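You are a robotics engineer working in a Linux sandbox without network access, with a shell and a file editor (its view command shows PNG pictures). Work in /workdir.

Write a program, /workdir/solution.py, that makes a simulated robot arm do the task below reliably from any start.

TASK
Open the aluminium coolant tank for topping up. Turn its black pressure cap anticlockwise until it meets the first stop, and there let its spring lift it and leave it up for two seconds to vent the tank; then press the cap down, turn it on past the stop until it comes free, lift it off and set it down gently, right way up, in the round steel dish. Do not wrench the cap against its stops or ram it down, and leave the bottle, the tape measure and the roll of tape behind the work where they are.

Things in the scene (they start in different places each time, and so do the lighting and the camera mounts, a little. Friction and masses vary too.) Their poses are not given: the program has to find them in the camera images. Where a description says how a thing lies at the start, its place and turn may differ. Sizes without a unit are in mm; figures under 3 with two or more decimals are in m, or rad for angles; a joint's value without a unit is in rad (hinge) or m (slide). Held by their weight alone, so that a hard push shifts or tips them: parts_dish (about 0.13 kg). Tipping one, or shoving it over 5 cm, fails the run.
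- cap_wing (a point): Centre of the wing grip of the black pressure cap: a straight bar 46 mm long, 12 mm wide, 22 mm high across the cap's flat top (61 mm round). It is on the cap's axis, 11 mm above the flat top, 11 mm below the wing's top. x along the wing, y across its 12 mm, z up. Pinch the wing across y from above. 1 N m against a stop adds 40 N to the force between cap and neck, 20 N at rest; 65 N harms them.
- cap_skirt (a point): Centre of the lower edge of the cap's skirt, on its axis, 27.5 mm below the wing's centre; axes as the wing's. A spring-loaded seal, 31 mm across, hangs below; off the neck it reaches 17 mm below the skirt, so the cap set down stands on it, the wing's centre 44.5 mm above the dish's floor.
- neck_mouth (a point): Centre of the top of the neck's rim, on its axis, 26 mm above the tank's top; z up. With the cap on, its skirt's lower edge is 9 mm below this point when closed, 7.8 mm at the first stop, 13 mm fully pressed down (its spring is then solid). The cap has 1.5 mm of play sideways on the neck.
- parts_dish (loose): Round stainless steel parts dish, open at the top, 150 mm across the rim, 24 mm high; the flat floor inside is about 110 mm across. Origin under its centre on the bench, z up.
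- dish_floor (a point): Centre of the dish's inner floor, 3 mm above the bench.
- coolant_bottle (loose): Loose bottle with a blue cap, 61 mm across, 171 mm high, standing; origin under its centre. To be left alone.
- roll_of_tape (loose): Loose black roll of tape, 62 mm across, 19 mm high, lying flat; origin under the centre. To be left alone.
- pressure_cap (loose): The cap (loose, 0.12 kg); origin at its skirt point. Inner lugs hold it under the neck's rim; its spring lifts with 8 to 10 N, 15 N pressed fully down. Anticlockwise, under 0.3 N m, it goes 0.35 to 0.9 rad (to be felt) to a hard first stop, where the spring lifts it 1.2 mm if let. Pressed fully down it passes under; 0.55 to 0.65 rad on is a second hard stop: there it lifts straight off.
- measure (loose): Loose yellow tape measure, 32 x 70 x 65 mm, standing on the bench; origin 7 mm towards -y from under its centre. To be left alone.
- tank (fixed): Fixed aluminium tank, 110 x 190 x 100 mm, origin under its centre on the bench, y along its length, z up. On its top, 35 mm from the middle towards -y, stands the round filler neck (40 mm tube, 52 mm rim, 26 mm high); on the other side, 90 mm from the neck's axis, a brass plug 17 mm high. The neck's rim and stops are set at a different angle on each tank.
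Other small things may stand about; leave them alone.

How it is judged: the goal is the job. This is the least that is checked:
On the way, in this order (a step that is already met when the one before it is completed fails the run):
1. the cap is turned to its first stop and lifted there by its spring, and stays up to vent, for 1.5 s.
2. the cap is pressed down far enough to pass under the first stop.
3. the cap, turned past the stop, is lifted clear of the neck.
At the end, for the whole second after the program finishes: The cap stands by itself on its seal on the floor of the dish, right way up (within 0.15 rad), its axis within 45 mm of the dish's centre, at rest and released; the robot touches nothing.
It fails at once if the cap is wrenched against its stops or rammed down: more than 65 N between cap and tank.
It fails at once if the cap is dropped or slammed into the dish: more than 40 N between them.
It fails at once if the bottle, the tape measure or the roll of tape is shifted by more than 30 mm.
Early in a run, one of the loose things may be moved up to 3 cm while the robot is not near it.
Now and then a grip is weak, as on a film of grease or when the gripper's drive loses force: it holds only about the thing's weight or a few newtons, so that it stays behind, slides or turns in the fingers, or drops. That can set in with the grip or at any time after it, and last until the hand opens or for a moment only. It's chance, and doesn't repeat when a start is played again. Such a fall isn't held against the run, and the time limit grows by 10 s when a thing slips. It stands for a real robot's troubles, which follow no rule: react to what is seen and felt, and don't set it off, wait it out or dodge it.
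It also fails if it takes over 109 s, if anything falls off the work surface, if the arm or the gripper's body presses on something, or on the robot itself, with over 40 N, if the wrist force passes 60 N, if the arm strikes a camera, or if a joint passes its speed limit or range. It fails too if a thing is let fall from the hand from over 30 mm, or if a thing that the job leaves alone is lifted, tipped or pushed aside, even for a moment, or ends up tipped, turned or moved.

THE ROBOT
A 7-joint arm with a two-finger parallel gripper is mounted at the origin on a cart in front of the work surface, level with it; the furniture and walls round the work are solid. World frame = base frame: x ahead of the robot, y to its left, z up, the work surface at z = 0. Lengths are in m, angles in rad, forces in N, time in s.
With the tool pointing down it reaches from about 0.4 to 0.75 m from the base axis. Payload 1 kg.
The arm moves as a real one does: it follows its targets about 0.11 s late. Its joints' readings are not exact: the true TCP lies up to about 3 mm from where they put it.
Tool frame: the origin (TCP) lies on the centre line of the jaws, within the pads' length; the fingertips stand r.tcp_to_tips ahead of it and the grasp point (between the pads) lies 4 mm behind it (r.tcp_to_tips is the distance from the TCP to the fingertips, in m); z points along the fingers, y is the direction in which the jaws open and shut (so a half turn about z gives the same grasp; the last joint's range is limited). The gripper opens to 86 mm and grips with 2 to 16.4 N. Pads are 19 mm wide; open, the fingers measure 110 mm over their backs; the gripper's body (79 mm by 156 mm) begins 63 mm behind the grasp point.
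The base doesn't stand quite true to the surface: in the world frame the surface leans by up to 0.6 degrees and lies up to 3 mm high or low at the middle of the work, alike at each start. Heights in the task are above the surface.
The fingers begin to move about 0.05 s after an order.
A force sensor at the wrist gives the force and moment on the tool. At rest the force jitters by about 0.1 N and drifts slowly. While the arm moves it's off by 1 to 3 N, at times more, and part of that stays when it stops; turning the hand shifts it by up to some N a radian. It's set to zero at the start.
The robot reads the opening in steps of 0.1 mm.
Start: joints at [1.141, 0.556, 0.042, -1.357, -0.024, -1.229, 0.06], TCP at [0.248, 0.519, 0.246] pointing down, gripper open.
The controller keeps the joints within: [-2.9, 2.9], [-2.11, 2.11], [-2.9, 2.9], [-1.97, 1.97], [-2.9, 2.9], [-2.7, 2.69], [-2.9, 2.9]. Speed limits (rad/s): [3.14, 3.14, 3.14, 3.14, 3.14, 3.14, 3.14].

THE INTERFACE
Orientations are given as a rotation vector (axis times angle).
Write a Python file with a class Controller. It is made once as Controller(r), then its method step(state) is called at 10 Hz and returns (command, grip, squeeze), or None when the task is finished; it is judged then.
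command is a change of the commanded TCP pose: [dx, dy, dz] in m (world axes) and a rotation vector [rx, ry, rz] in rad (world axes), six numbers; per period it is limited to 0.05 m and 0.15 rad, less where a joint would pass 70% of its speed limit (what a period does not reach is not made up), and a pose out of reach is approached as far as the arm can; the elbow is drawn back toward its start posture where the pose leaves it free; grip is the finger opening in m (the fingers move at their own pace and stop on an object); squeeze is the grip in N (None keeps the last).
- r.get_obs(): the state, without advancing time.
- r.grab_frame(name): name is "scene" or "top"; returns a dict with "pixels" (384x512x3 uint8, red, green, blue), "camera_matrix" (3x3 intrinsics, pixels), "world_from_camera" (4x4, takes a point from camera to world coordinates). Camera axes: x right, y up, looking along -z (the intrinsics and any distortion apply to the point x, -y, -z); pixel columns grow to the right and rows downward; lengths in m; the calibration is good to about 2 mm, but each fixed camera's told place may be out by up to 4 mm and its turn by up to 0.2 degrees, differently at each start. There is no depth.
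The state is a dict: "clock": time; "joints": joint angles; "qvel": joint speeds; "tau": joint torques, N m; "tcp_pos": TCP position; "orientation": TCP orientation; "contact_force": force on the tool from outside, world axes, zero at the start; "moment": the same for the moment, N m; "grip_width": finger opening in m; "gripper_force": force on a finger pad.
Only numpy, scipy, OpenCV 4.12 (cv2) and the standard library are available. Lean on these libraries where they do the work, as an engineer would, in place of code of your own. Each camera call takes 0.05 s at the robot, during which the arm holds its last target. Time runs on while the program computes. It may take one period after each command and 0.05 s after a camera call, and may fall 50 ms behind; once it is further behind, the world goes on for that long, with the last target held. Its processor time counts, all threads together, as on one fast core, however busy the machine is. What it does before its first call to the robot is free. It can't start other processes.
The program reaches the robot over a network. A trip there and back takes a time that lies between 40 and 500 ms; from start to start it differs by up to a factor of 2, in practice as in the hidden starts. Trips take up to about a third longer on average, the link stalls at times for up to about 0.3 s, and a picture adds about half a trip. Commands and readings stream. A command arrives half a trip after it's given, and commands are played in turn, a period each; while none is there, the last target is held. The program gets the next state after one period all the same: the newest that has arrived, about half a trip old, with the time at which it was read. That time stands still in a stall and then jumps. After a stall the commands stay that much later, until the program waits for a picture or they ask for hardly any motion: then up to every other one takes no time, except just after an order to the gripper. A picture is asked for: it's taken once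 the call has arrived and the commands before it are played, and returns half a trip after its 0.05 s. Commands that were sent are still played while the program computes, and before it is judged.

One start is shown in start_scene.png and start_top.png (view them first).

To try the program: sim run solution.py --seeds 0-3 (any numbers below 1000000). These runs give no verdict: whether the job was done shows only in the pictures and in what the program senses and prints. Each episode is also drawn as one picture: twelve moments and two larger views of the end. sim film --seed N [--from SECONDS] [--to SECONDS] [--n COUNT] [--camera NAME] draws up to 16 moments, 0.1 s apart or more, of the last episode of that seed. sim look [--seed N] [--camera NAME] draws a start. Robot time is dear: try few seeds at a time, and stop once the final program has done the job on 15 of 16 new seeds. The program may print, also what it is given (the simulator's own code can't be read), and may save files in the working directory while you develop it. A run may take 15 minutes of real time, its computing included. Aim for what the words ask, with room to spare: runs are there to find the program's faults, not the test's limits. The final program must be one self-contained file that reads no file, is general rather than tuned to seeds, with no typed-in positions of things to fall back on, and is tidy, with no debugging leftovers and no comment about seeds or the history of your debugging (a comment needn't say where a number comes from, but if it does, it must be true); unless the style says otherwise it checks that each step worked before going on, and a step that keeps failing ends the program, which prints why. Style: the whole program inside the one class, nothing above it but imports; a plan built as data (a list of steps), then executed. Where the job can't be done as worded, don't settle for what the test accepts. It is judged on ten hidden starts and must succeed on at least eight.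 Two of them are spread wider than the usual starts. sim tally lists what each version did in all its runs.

View /workdir/start_scene.png

View /workdir/start_top.png

```bash
cd /workdir; ls -la; sim --help; sim run --help; sim look --help; sim film --help; nproc; python3 -V
```

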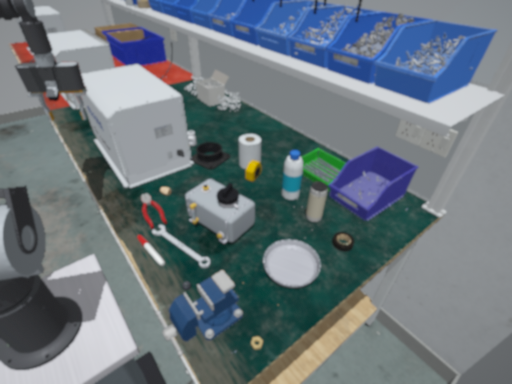

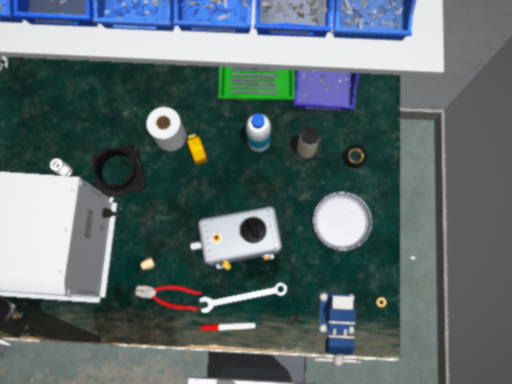

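```text
total 472
drwxr-xr-x  3 agent agent   4096 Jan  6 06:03 .
drwxr-xr-x 23 root  root    4096 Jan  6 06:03 ..
drwxr-xr-x  2 agent agent   4096 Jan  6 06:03 pics
-rw-r--r--  1 agent agent 235079 Jan  1  1970 start_scene.png
-rw-r--r--  1 agent agent 230912 Jan  1  1970 start_top.png
usage: sim [-h] {run,look,film,tally} ...

positional arguments:
  {run,look,film,tally}

options:
  -h, --help            show this help message and exit
usage: sim run [-h] [--seeds SEEDS] [--film] program

positional arguments:
  program

options:
  -h, --help     show this help message and exit
  --seeds SEEDS
  --film
usage: sim look [-h] [--seed SEED] [--camera CAMERA]

options:
  -h, --help       show this help message and exit
  --seed SEED
  --camera CAMERA
usage: sim film [-h] [--seed SEED] [--from START] [--to STOP] [--n N]
                [--camera CAMERA]

options:
  -h, --help       show this help message and exit
  --seed SEED
  --from START
  --to STOP
  --n N
  --camera CAMERA
4
Python 3.13.15
```

```bash
cd /workdir; mkdir -p dev; cat > dev/grab.py <<'E'
import numpy as np, pickle, time, os, glob
class Controller:
    def __init__(s,r):
        s.r=r
        print([a for a in dir(r) if not a.startswith('_')], r.tcp_to_tips)
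        o=r.get_obs(); print(o)
        d={n:[r.grab_frame(n) for i in range(2)] for n in('top','scene')}
        d['obs']=o
        print(r.get_obs()['clock'])
        k=len(glob.glob('/workdir/dev/f_*.pkl'))
        pickle.dump(d,open('/workdir/dev/f_%d.pkl'%time.time_ns(),'wb'))
        for n in('top','scene'):
            print({k:v for k,v in d[n][0].items() if k!='pixels'})
    def step(s,st): return None
E
time sim run dev/grab.py --seeds 0-1; ls dev pics; sim look --seed 2; python3 -c "import cv2,scipy,numpy;print(cv2.__version__,scipy.__version__,numpy.__version__)"; pip list 2>/dev/null
```

```text
seed 0: ran (2.36 s)
  peaks (forces smoothed over 0.04 s; joint_speed as a share of its limit): {'wrist_N': 0.88, 'joint_speed': 0.01}
  printed:
    ['Unreachable', 'get_obs', 'grab_frame', 'tcp_to_tips'] 0.008
    {'clock': 0.0, 'joints': array([ 1.14044203,  0.56654745,  0.04369471, -1.35827353, -0.0214457 ,
           -1.2293696 ,  0.06030592]), 'qvel': array([-0.00502744,  0.00912071, -0.00048909, -0.00511726,  0.00315907,
            0.00732182,  0.00040722]), 'tau': array([  0.11345154, -29.80833064,  -1.65155717,  12.41641257,
            -0.61466821,  -0.10036473,   0.03415798]), 'tcp_pos': array([0.24688502, 0.51825435, 0.23968813]), 'orientation': array([ 2.65429414,  1.67235881, -0.01841981]), 'contact_force': array([0., 0., 0.]), 'moment': array([-0.00160873, -0.00104058, -0.00241978]), 'gripper_force': 0.0, 'grip_width': 0.085488}
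    0.9917
    {'camera_matrix': array([[549.50964242,   0.        , 263.68529279],
           [  0.        , 549.50964242, 191.62089911],
           [  0.        ,   0.        ,   1.        ]]), 'world_from_camera': array([[-0.00328677,  0.97898842, -0.20388936,  0.35036152],
           [-0.99998673, -0.00240877,  0.00455428,  0.01005362],
           [ 0.00396746,  0.20390162,  0.97898334,  1.39647526],
           [ 0.        ,  0.        ,  0.        ,  1.        ]])}
    {'camera_matrix': array([[295.47342795,   0.        , 257.12684586],
           [  0.        , 295.47342795, 192.94352967],
           [  0.        ,   0.        ,   1.        ]]), 'world_from_camera': array([[ 0.76971192,  0.41227009, -0.48741865,  0.18598076],
           [-0.63808872,  0.47333232, -0.60728849, -0.53163359],
           [-0.01965588,  0.77845352,  0.62739442,  0.63132333],
           [ 0.        ,  0.        ,  0.        ,  1.        ]])}
seed 1: ran (2.45 s)
  peaks (forces smoothed over 0.04 s; joint_speed as a share of its limit): {'wrist_N': 0.88, 'joint_speed': 0.01}
  printed:
    ['Unreachable', 'get_obs', 'grab_frame', 'tcp_to_tips'] 0.008
    {'clock': 0.0, 'joints': array([ 1.14044648,  0.56655152,  0.0436885 , -1.35827796, -0.02144445,
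           -1.22935783,  0.06029713]), 'qvel': array([-0.00463562,  0.01011578,  0.00462294, -0.00279929,  0.00349541,
            0.00528797,  0.00117486]), 'tau': array([  0.11841391, -29.77140591,  -1.63380611,  12.46036734,
            -0.58177612,  -0.08618305,   0.03357983]), 'tcp_pos': array([0.24688553, 0.51825518, 0.23968458]), 'orientation': array([ 2.65428804,  1.67236912, -0.0184141 ]), 'contact_force': array([0., 0., 0.]), 'moment': array([ 0.00238786, -0.00546332,  0.00161638]), 'gripper_force': 0.0, 'grip_width': 0.085488}
    1.075
    {'camera_matrix': array([[549.50964242,   0.        , 263.68529279],
           [  0.        , 549.50964242, 191.62089911],
           [  0.        ,   0.        ,   1.        ]]), 'world_from_camera': array([[-0.01912771,  0.98354257, -0.17966119,  0.35262399],
           [-0.99978926, -0.01747607,  0.01077154, -0.00140013],
           [ 0.0074545 ,  0.17982936,  0.98366957,  1.39362208],
           [ 0.        ,  0.        ,  0.        ,  1.        ]])}
    {'camera_matrix': array([[295.47342795,   0.        , 257.12684586],
           [  0.        , 295.47342795, 192.94352967],
           [  0.        ,   0.        ,   1.        ]]), 'world_from_camera': array([[ 0.76973253,  0.39569789, -0.50093414,  0.20126636],
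           [-0.63836076,  0.48045959, -0.60137685, -0.51381986],
           [ 0.00271506,  0.78267602,  0.62242339,  0.63592469],
           [ 0.        ,  0.        ,  0.        ,  1.        ]])}
2 run
dev:
f_1799215482750317479.pkl
f_1799215483192058023.pkl
grab.py

pics:
picture: /workdir/pics/look_1.png
4.12.0 1.16.1 2.3.5

real	0m21.118s
user	0m0.061s
sys	0m0.004s
```

```bash
cd /workdir; sed -i '/print(/d; s/^        for n in.*:$//' dev/grab.py; sed -i 's/o=r.get_obs(); print(o)//' dev/grab.py; cat > dev/grab.py <<'E'
import numpy as np, pickle, time
class Controller:
    def __init__(s,r):
        o=r.get_obs()
        d={n:[r.grab_frame(n) for i in range(2)] for n in('top','scene')}
        d['obs']=o
        pickle.dump(d,open('/workdir/dev/f_%d.pkl'%time.time_ns(),'wb'))
        print(r.get_obs()['clock'], d['top'][0]['world_from_camera'][:3,3])
    def step(s,st): return None
E
sim run dev/grab.py --seeds 2-11 | grep -v peaks; ls dev pics
cat > dev/show.py <<'E'
import pickle,glob,cv2,numpy as np
fs=sorted(glob.glob('dev/f_*.pkl'))
D=[pickle.load(open(f,'rb')) for f in fs]
for n in('top','scene'):
    im=[d[n][0]['pixels'][...,::-1] for d in D][:12]
    cv2.imwrite(f'dev/{n}.png',np.vstack([np.hstack(im[i:i+4]) for i in(0,4,8)]))
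for d in D: print(d['top'][0]['world_from_camera'][:3,3], np.std(d['top'][0]['pixels'].astype(float)-d['top'][1]['pixels']))
E
python3 dev/show.py
```

View /workdir/dev/top.png

View /workdir/dev/scene.png

```text
seed 2: ran (2.68 s)
  printed:
    1.2833 [ 0.33702518 -0.00789243  1.42020656]
seed 3: ran (2.63 s)
  printed:
    1.2417 [ 0.35252863 -0.00845624  1.41561536]
seed 4: ran (2.39 s)
  printed:
    1.025 [ 0.35441506 -0.00291022  1.39110612]
seed 5: ran (2.7 s)
  printed:
    1.325 [ 0.32807625 -0.00227967  1.42040904]
seed 6: ran (2.38 s)
  printed:
    0.95 [ 0.33674282 -0.02150396  1.41996956]
seed 7: ran (2.51 s)
  printed:
    1.1333 [0.35446358 0.00857163 1.38980508]
seed 8: ran (2.51 s)
  printed:
    1.1167 [0.32703678 0.00509903 1.41027624]
seed 9: ran (2.19 s)
  printed:
    0.8417 [ 0.32442921 -0.00819735  1.41638348]
seed 10: ran (2.3 s)
  printed:
    0.9083 [ 0.34052275 -0.00480112  1.42353646]
seed 11: ran (2.34 s)
  printed:
    0.975 [ 0.33021634 -0.00380182  1.39064198]
10 run
dev:
f_1799215482750317479.pkl
f_1799215483192058023.pkl
f_1799215523825528654.pkl
f_1799215527085093683.pkl
f_1799215528721671777.pkl
f_1799215530063463562.pkl
f_1799215541483834814.pkl
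f_1799215549186573624.pkl
f_1799215554774637564.pkl
f_1799215557915103421.pkl
f_1799215557960223791.pkl
f_1799215565998223992.pkl
grab.py

pics:
look_1.png
[ 0.35262399 -0.00140013  1.39362208] 0.8442903408626196
[0.35036152 0.01005362 1.39647526] 0.8319004573229835
[ 0.33702518 -0.00789243  1.42020656] 0.8667405820805469
[ 0.35252863 -0.00845624  1.41561536] 0.8323159015567985
[ 0.35441506 -0.00291022  1.39110612] 0.8303796434089779
[ 0.32807625 -0.00227967  1.42040904] 0.8359384958016975
[ 0.33674282 -0.02150396  1.41996956] 0.8029323425536355
[0.35446358 0.00857163 1.38980508] 0.8490790225740437
[0.32703678 0.00509903 1.41027624] 0.8457607172926617
[ 0.34052275 -0.00480112  1.42353646] 0.8150099861249526
[ 0.32442921 -0.00819735  1.41638348] 0.8549765665979645
[ 0.33021634 -0.00380182  1.39064198] 0.8500689292430722
```

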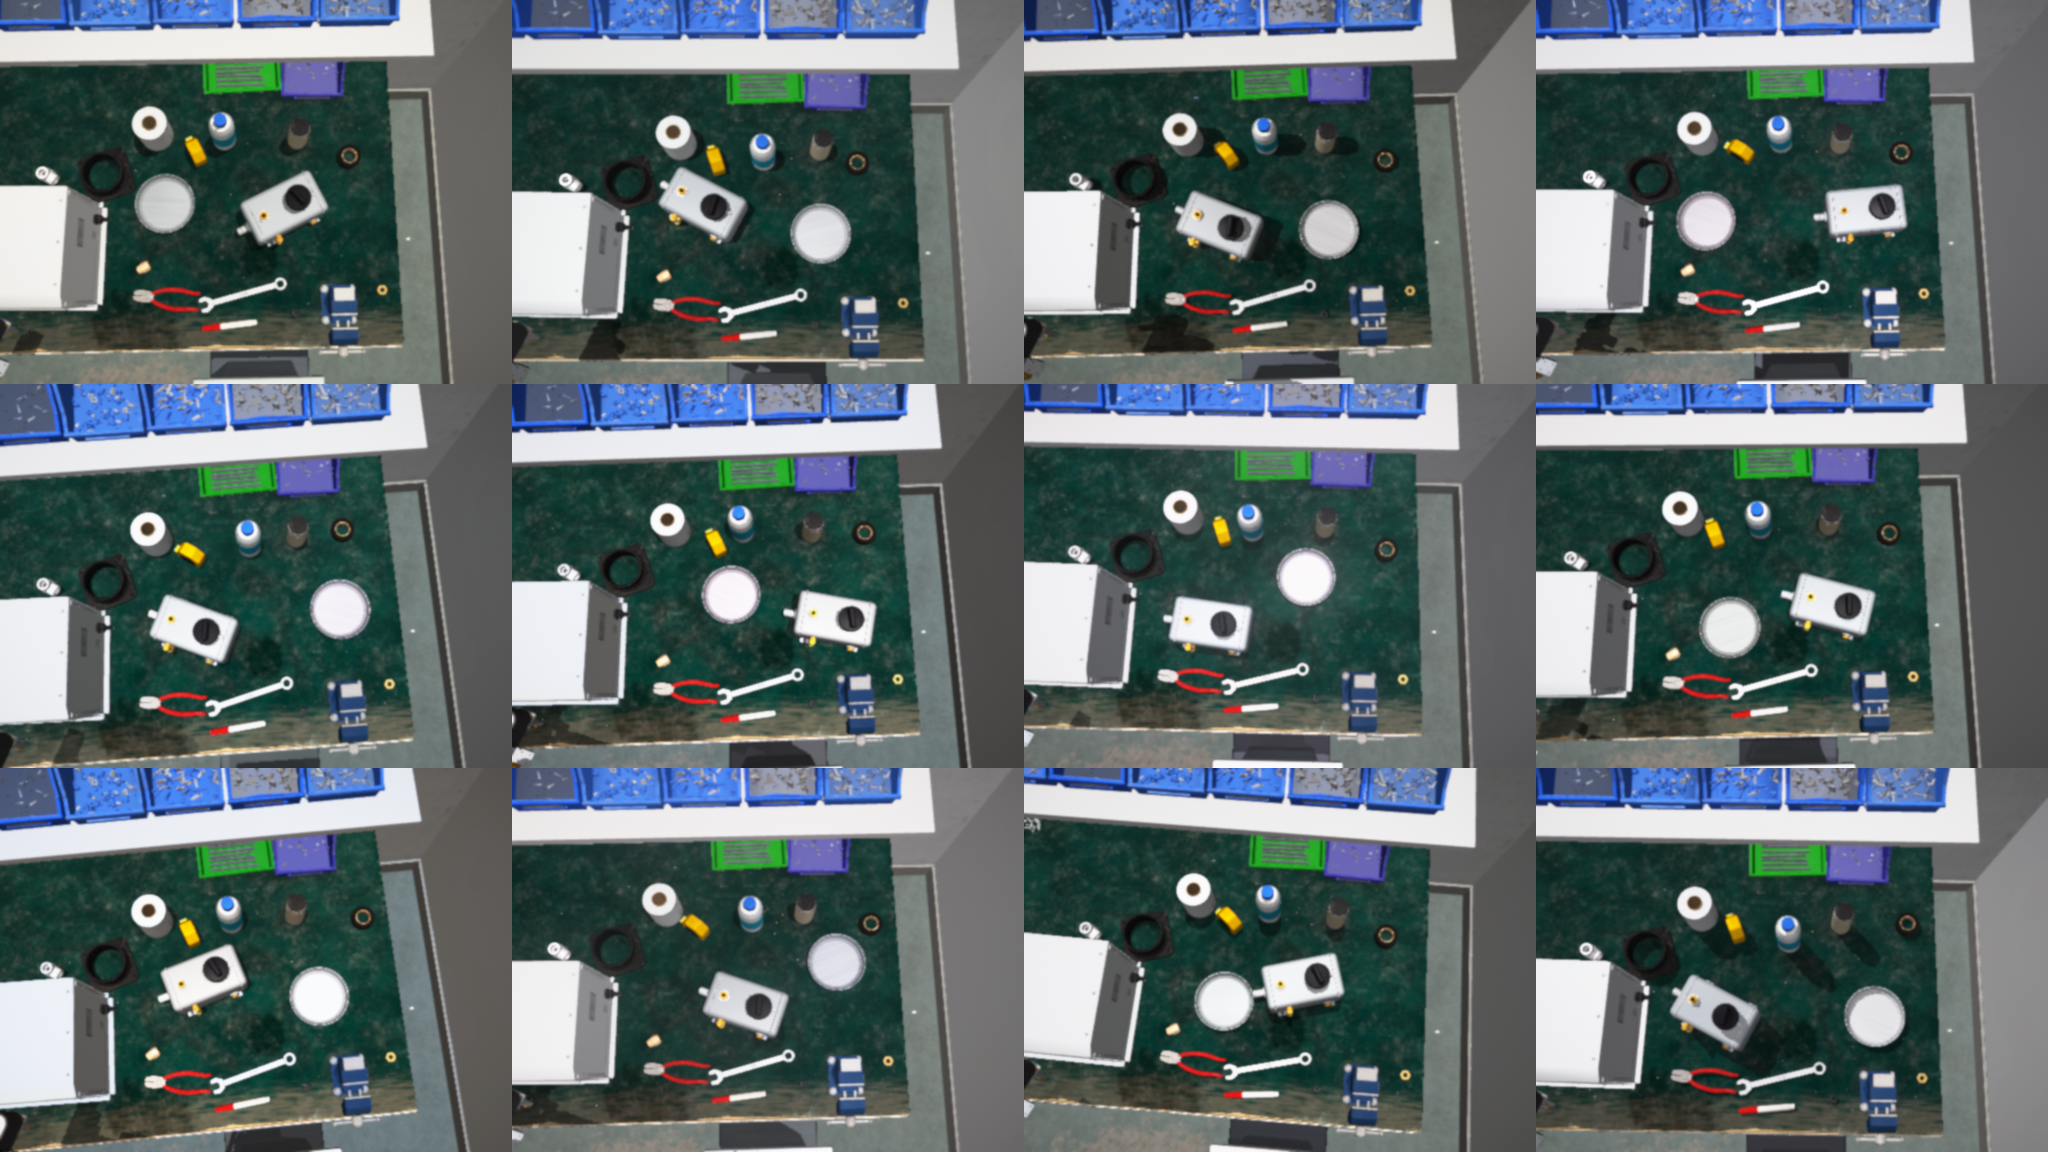

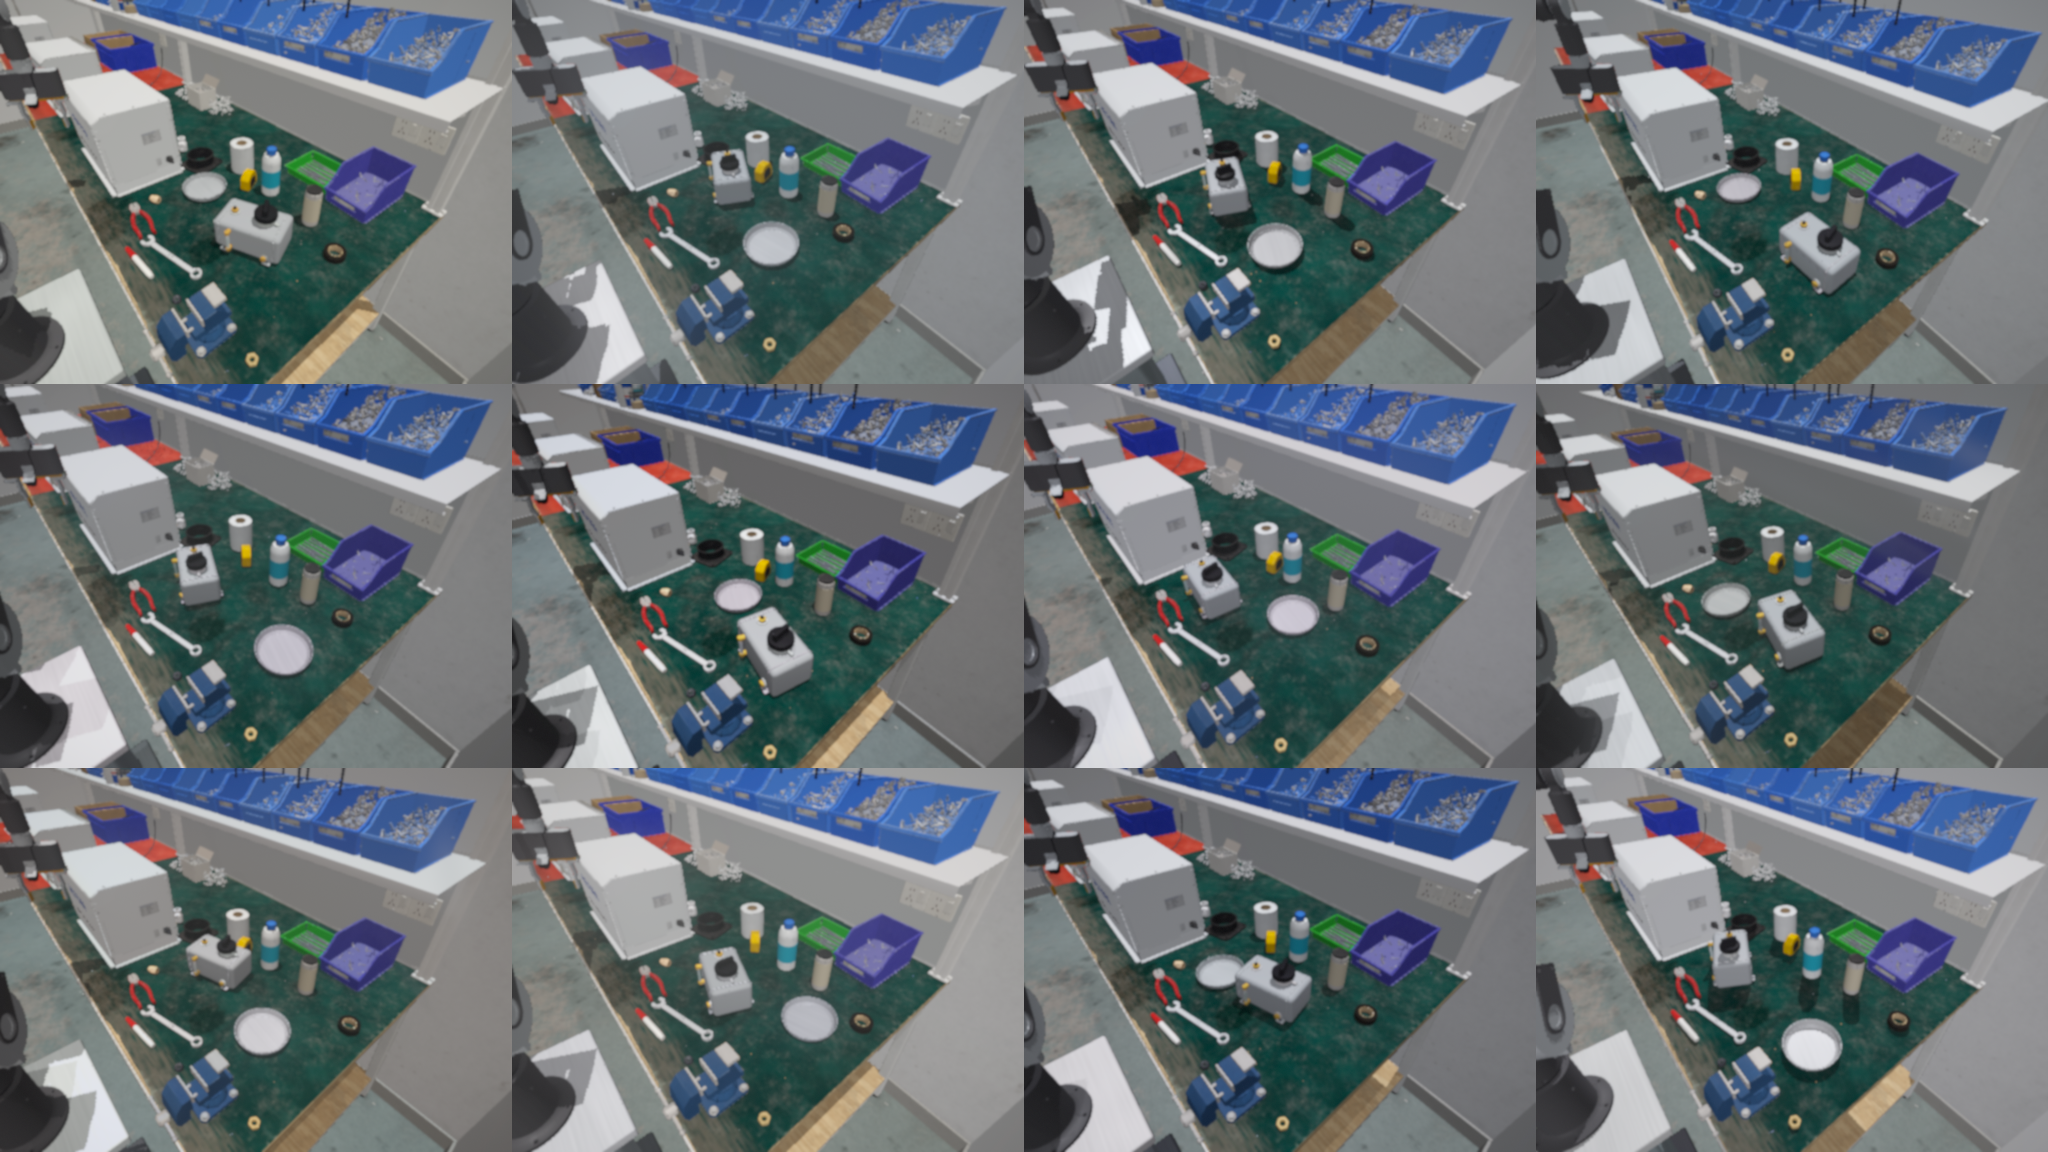

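```bash
cd /workdir; cat > dev/common.py <<'E'
import pickle,glob,cv2,numpy as np
def load(p='dev/f_*.pkl'): return [pickle.load(open(f,'rb')) for f in sorted(glob.glob(p))]
def proj(f,P):
    T=np.linalg.inv(f['world_from_camera']);c=(P@T[:3,:3].T+T[:3,3])*[1,-1,-1]
    u=c@f['camera_matrix'].T;return u[...,:2]/u[...,2:]
def back(f,uv,z):
    d=np.linalg.inv(f['camera_matrix'])@[uv[0],uv[1],1]*[1,-1,-1];T=f['world_from_camera'];d=T[:3,:3]@d
    return T[:3,3]+d*(z-T[2,3])/d[2]
def ortho(f,c,z,half,res):
    g=np.arange(-half,half,res);Y,X=np.meshgrid(c[1]-g,c[0]-g)
    uv=proj(f,np.dstack([X,Y,np.full_like(X,z)])).astype('f')
    return cv2.remap(f['pixels'],uv[...,0],uv[...,1],cv2.INTER_CUBIC)
E
cat > dev/z.py <<'E'
import sys;sys.path.insert(0,'dev')
from common import *
D=load();uv=[(298,199),(715-512,207),(1231-1024,228),(1882-1536,206),(206,631-384),(851-512,618-384),(1223-1024,624-384),(1848-1536,606-384),(216,969-768),(758-512,1006-768),(1317-1024,976-768),(1725-1536,1016-768)]
A=[];B=[]
for d,u in zip(D,uv):
    f=d['top'][0];p=back(f,u,.1335);print(p)
    o=ortho(f,p,.1335,.05,.0004)
    A.append(np.clip(o*2.5,0,255).astype('uint8'))
    s=d['scene'][0];q=proj(s,p).astype(int)
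    o=cv2.resize(s['pixels'][q[1]-22:q[1]+22,q[0]-22:q[0]+22],(250,250),interpolation=cv2.INTER_CUBIC)
    B.append(np.clip(o*2.,0,255).astype('uint8'))
cv2.imwrite('dev/z.png',np.vstack([np.hstack(A[:6]),np.hstack(B[:6]),np.hstack(A[6:]),np.hstack(B[6:])])[...,::-1])
E
python3 dev/z.py
```

View /workdir/dev/z.png

```text
[ 0.5639093  -0.09469258  0.1335    ]
[0.57709499 0.14588212 0.1335    ]
[0.51345343 0.12755206 0.1335    ]
[ 0.55900314 -0.2010676   0.1335    ]
[0.49893224 0.12287038 0.1335    ]
[ 0.49651113 -0.18494394  0.1335    ]
[0.47248157 0.13152214 0.1335    ]
[ 0.51954862 -0.14023185  0.1335    ]
[0.59510406 0.09748698 0.1335    ]
[0.48914173 0.0158437  0.1335    ]
[ 0.57037584 -0.06649916  0.1335    ]
[0.47949318 0.16284792 0.1335    ]
```

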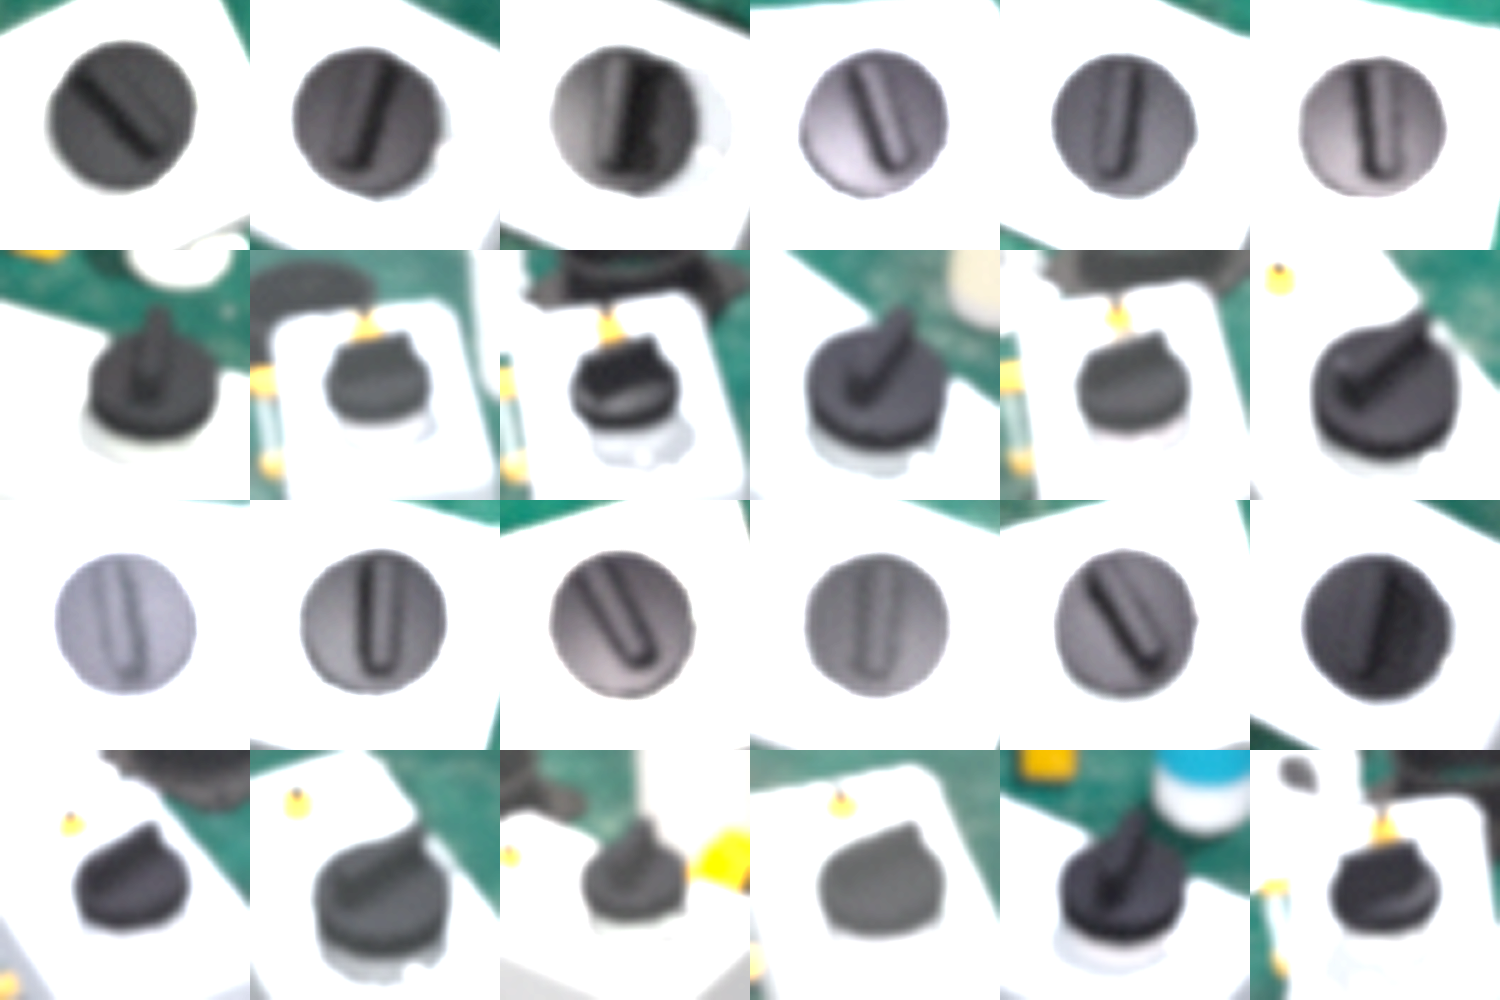

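```bash
cd /workdir; cat > dev/box.py <<'E'
import sys;sys.path.insert(0,'dev')
from common import *
D=load();d=D[0]
cv2.imwrite('dev/z.png',np.hstack([cv2.resize(d['top'][0]['pixels'][100:384,0:220],None,fx=4,fy=4,interpolation=cv2.INTER_CUBIC),cv2.resize(d['scene'][0]['pixels'][0:284,0:220],None,fx=4,fy=4,interpolation=cv2.INTER_CUBIC)])[...,::-1])
t,s=d['top'][0],d['scene'][0]
for z in(.15,.2,.25,.3):
  for uv in((68,186),(61,308)):
    p=back(t,uv,z);print(z,p.round(3),proj(s,p).round())
E
python3 dev/box.py
```

View /workdir/dev/z.png

```text
0.15 [0.601 0.435 0.15 ] [175. 129.]
0.15 [0.326 0.438 0.15 ] [ 96. 153.]
0.2 [0.591 0.417 0.2  ] [172. 118.]
0.2 [0.327 0.42  0.2  ] [ 92. 141.]
0.25 [0.581 0.399 0.25 ] [169. 106.]
0.25 [0.329 0.402 0.25 ] [ 88. 128.]
0.3 [0.571 0.382 0.3  ] [166.  94.]
0.3 [0.33  0.385 0.3  ] [ 84. 113.]
```

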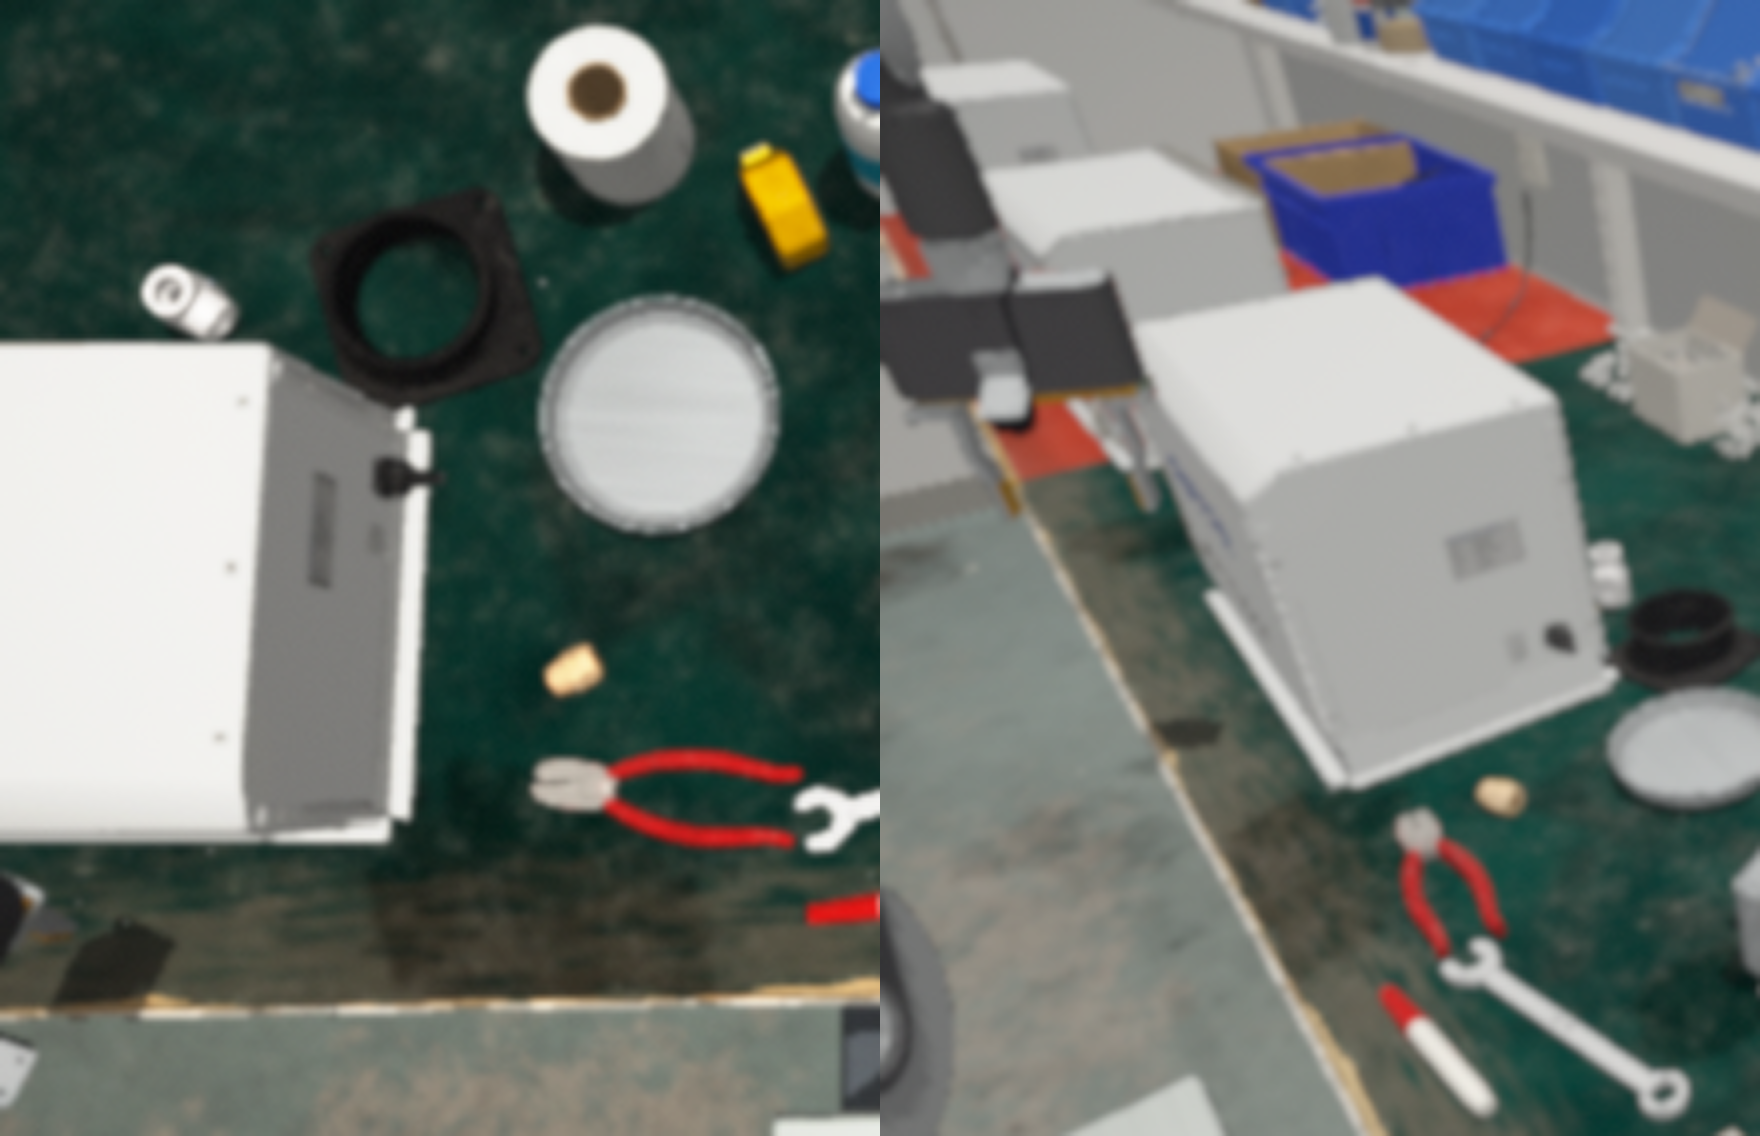

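```bash
cd /workdir; cat > dev/vis.py <<'E'
import sys,time;sys.path.insert(0,'dev')
from common import *
from scipy.optimize import least_squares
from scipy.ndimage import map_coordinates
def plan_view(f,c,z,half,res):
    g=np.arange(-round(half/res),round(half/res)+1)*res
    X,Y=np.meshgrid(c[0]+g,c[1]+g,indexing='ij')
    uv=proj(f,np.dstack([X,Y,np.full_like(X,z)])).astype('f')
    return cv2.remap(f['pixels'],uv[...,0],uv[...,1],cv2.INTER_CUBIC).astype('f'),g
def ringmean(im,r0,r1,res):
    n=int(r1/res)+1;g=np.arange(-n,n+1)*res;r=np.hypot(*np.meshgrid(g,g));k=((r>=r0)&(r<=r1)).astype('f')
    return cv2.filter2D(im,-1,k/k.sum())
def circle(f,c,z,R,span,sign):
    a=np.linspace(0,2*np.pi,60,endpoint=False);u=np.c_[np.cos(a),np.sin(a)]
    for it in range(2):
        r=R+np.arange(-span,span,.0005)
        P=c+u[:,None]*r[None,:,None];uv=proj(f,np.dstack([P,np.full(P.shape[:2],z)])).astype('f')
        p=cv2.remap(f['pixels'][...,0].astype('f'),uv[...,0],uv[...,1],cv2.INTER_CUBIC)
        gr=sign*np.gradient(cv2.GaussianBlur(p,(7,1),1.5),axis=1)
        e=c+u*r[gr.argmax(1)][:,None]
        s=least_squares(lambda x:np.hypot(*(e-x[:2]).T)-x[2],[*c,R],loss='cauchy',f_scale=.001);c=s.x[:2]
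    return c,s.x[2],np.mean(abs(s.fun)<.002)
def wing(f,c):
    im,g=plan_view(f,c,.1445,.032,.001);L=np.log(im.mean(2)+10)
    L=cv2.GaussianBlur(L,(0,0),1);gx,gy=np.gradient(L)
    r=np.hypot(*np.meshgrid(g,g));w=np.clip((.020-r)/.005,0,1)
    gx=gx-np.average(gx,weights=w);gy=gy-np.average(gy,weights=w)
    z=np.sum(w*(gx+1j*gy)**2)
    return np.angle(-z)/2,abs(z)/np.sum(w*(gx**2+gy**2))
if __name__=='__main__':
  D=load();A=[]
  for d in D:
    f=d['top'][0];t=time.process_time();C=np.array([.55,0]);res=.003
    im,g=plan_view(f,C,.125,.42,res);R=im[...,0];V=im.max(2)
    sc=ringmean(R,.035,.046,res)/255-0;ins=ringmean(V,0,.026,res)/255
    sc=(sc-ins)
    i=np.unravel_index(sc.argmax(),sc.shape);c=C+g[list(i)];s2=sc.copy();s2[max(i[0]-15,0):i[0]+15,max(i[1]-15,0):i[1]+15]=0
    c2,r,q=circle(f,c,.125,.031,.008,1);a,co=wing(f,c2)
    print('cap',c2.round(4),round(r,4),q.round(2),sc.max().round(2),s2.max().round(2),'wing',a.round(3),co.round(2),wing(d['top'][1],c2)[0].round(3),end=' ')
    o=ortho(f,c2,.1445,.05,.0004);o=np.clip(o*2.,0,255).astype('uint8');v=np.array([-np.sin(a),-np.cos(a)])*100
    cv2.line(o,tuple((125+v).astype(int)),tuple((125-v).astype(int)),(255,0,0));A.append(o)
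    im,g=plan_view(f,C,.02,.42,res);R=np.clip((im.min(2)-40)/60,0,1)
    sc=ringmean(R,0,.068,res)-ringmean(R,.080,.092,res)
    i=np.unravel_index(sc.argmax(),sc.shape);c=C+g[list(i)];s2=sc.copy();s2[max(i[0]-25,0):i[0]+25,max(i[1]-25,0):i[1]+25]=0
    c2,r,q=circle(f,c,.024,.075,.008,-1);c3,r3,q3=circle(d['scene'][0],c,.024,.075,.012,-1)
    print('dish',c2.round(4),round(r,4),q.round(2),sc.max().round(2),s2.max().round(2),(c3-c2).round(4),r3.round(4),q3.round(2),round(time.process_time()-t,3))
  cv2.imwrite('dev/z.png',np.vstack([np.hstack(A[:6]),np.hstack(A[6:12])])[...,::-1])
E
python3 dev/vis.py
```

View /workdir/dev/z.png

```text
cap [ 0.5697 -0.0944] 0.031 0.85 0.69 0.36 wing 0.761 0.96 0.765 dish [0.579  0.2346] 0.0761 1.0 0.99 0.74 [ 0.0037 -0.0045] 0.0785 0.6 0.305
cap [0.5802 0.1498] 0.0318 0.72 0.67 0.35 wing -0.335 0.97 -0.335 dish [ 0.5305 -0.1082] 0.0764 1.0 0.98 0.73 [-0.0025  0.0018] 0.0778 0.93 0.248
cap [0.517  0.1297] 0.0309 0.93 0.58 0.38 wing -0.191 0.95 -0.188 dish [ 0.5189 -0.1092] 0.0765 0.98 1.0 0.75 [-0.0053  0.0021] 0.0779 0.87 0.234
cap [ 0.5606 -0.2016] 0.0316 1.0 0.63 0.34 wing 0.378 0.96 0.378 dish [0.5461 0.2346] 0.0763 1.0 1.0 0.73 [-0.0008  0.0011] 0.0783 0.7 0.246
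cap [0.4997 0.1244] 0.0308 0.98 0.76 0.18 wing -0.164 0.96 -0.159 dish [ 0.5437 -0.2042] 0.0763 0.97 0.99 0.74 [0.0038 0.0006] 0.0776 1.0 0.233
cap [ 0.4967 -0.1847] 0.0313 0.95 0.73 0.25 wing 0.13 0.95 0.131 dish [0.5851 0.1058] 0.0764 0.95 0.99 0.72 [0.0024 0.001 ] 0.0781 0.85 0.238
cap [0.4741 0.1326] 0.0307 0.98 0.66 0.42 wing 0.16 0.92 0.163 dish [ 0.6135 -0.0638] 0.0766 1.0 0.75 0.7 [0.0016 0.0048] 0.0781 0.9 0.233
cap [ 0.5219 -0.1402] 0.0313 0.98 0.7 0.31 wing 0.002 0.96 -0.001 dish [0.486  0.1433] 0.0764 0.97 0.99 0.73 [-0.0032 -0.0007] 0.0776 0.87 0.236
cap [0.5969 0.099 ] 0.0316 1.0 0.74 0.27 wing 0.511 0.86 0.515 dish [ 0.5236 -0.1495] 0.0766 0.98 0.99 0.73 [0.0048 0.0023] 0.0775 0.97 0.24
cap [0.4901 0.0155] 0.0311 1.0 0.65 0.38 wing -0.089 0.9 -0.088 dish [ 0.6129 -0.1888] 0.0763 1.0 0.98 0.74 [0.003  0.0024] 0.0777 0.78 0.235
cap [ 0.5729 -0.0667] 0.0311 0.93 0.71 0.44 wing 0.571 0.95 0.569 dish [0.5096 0.1621] 0.0764 0.95 0.94 0.72 [-0.0059  0.0037] 0.0787 0.67 0.239
cap [0.48   0.1639] 0.0307 1.0 0.59 0.21 wing -0.24 0.92 -0.24 dish [ 0.5    -0.1942] 0.0763 1.0 1.0 0.74 [0.0015 0.0005] 0.0777 1.0 0.238
```

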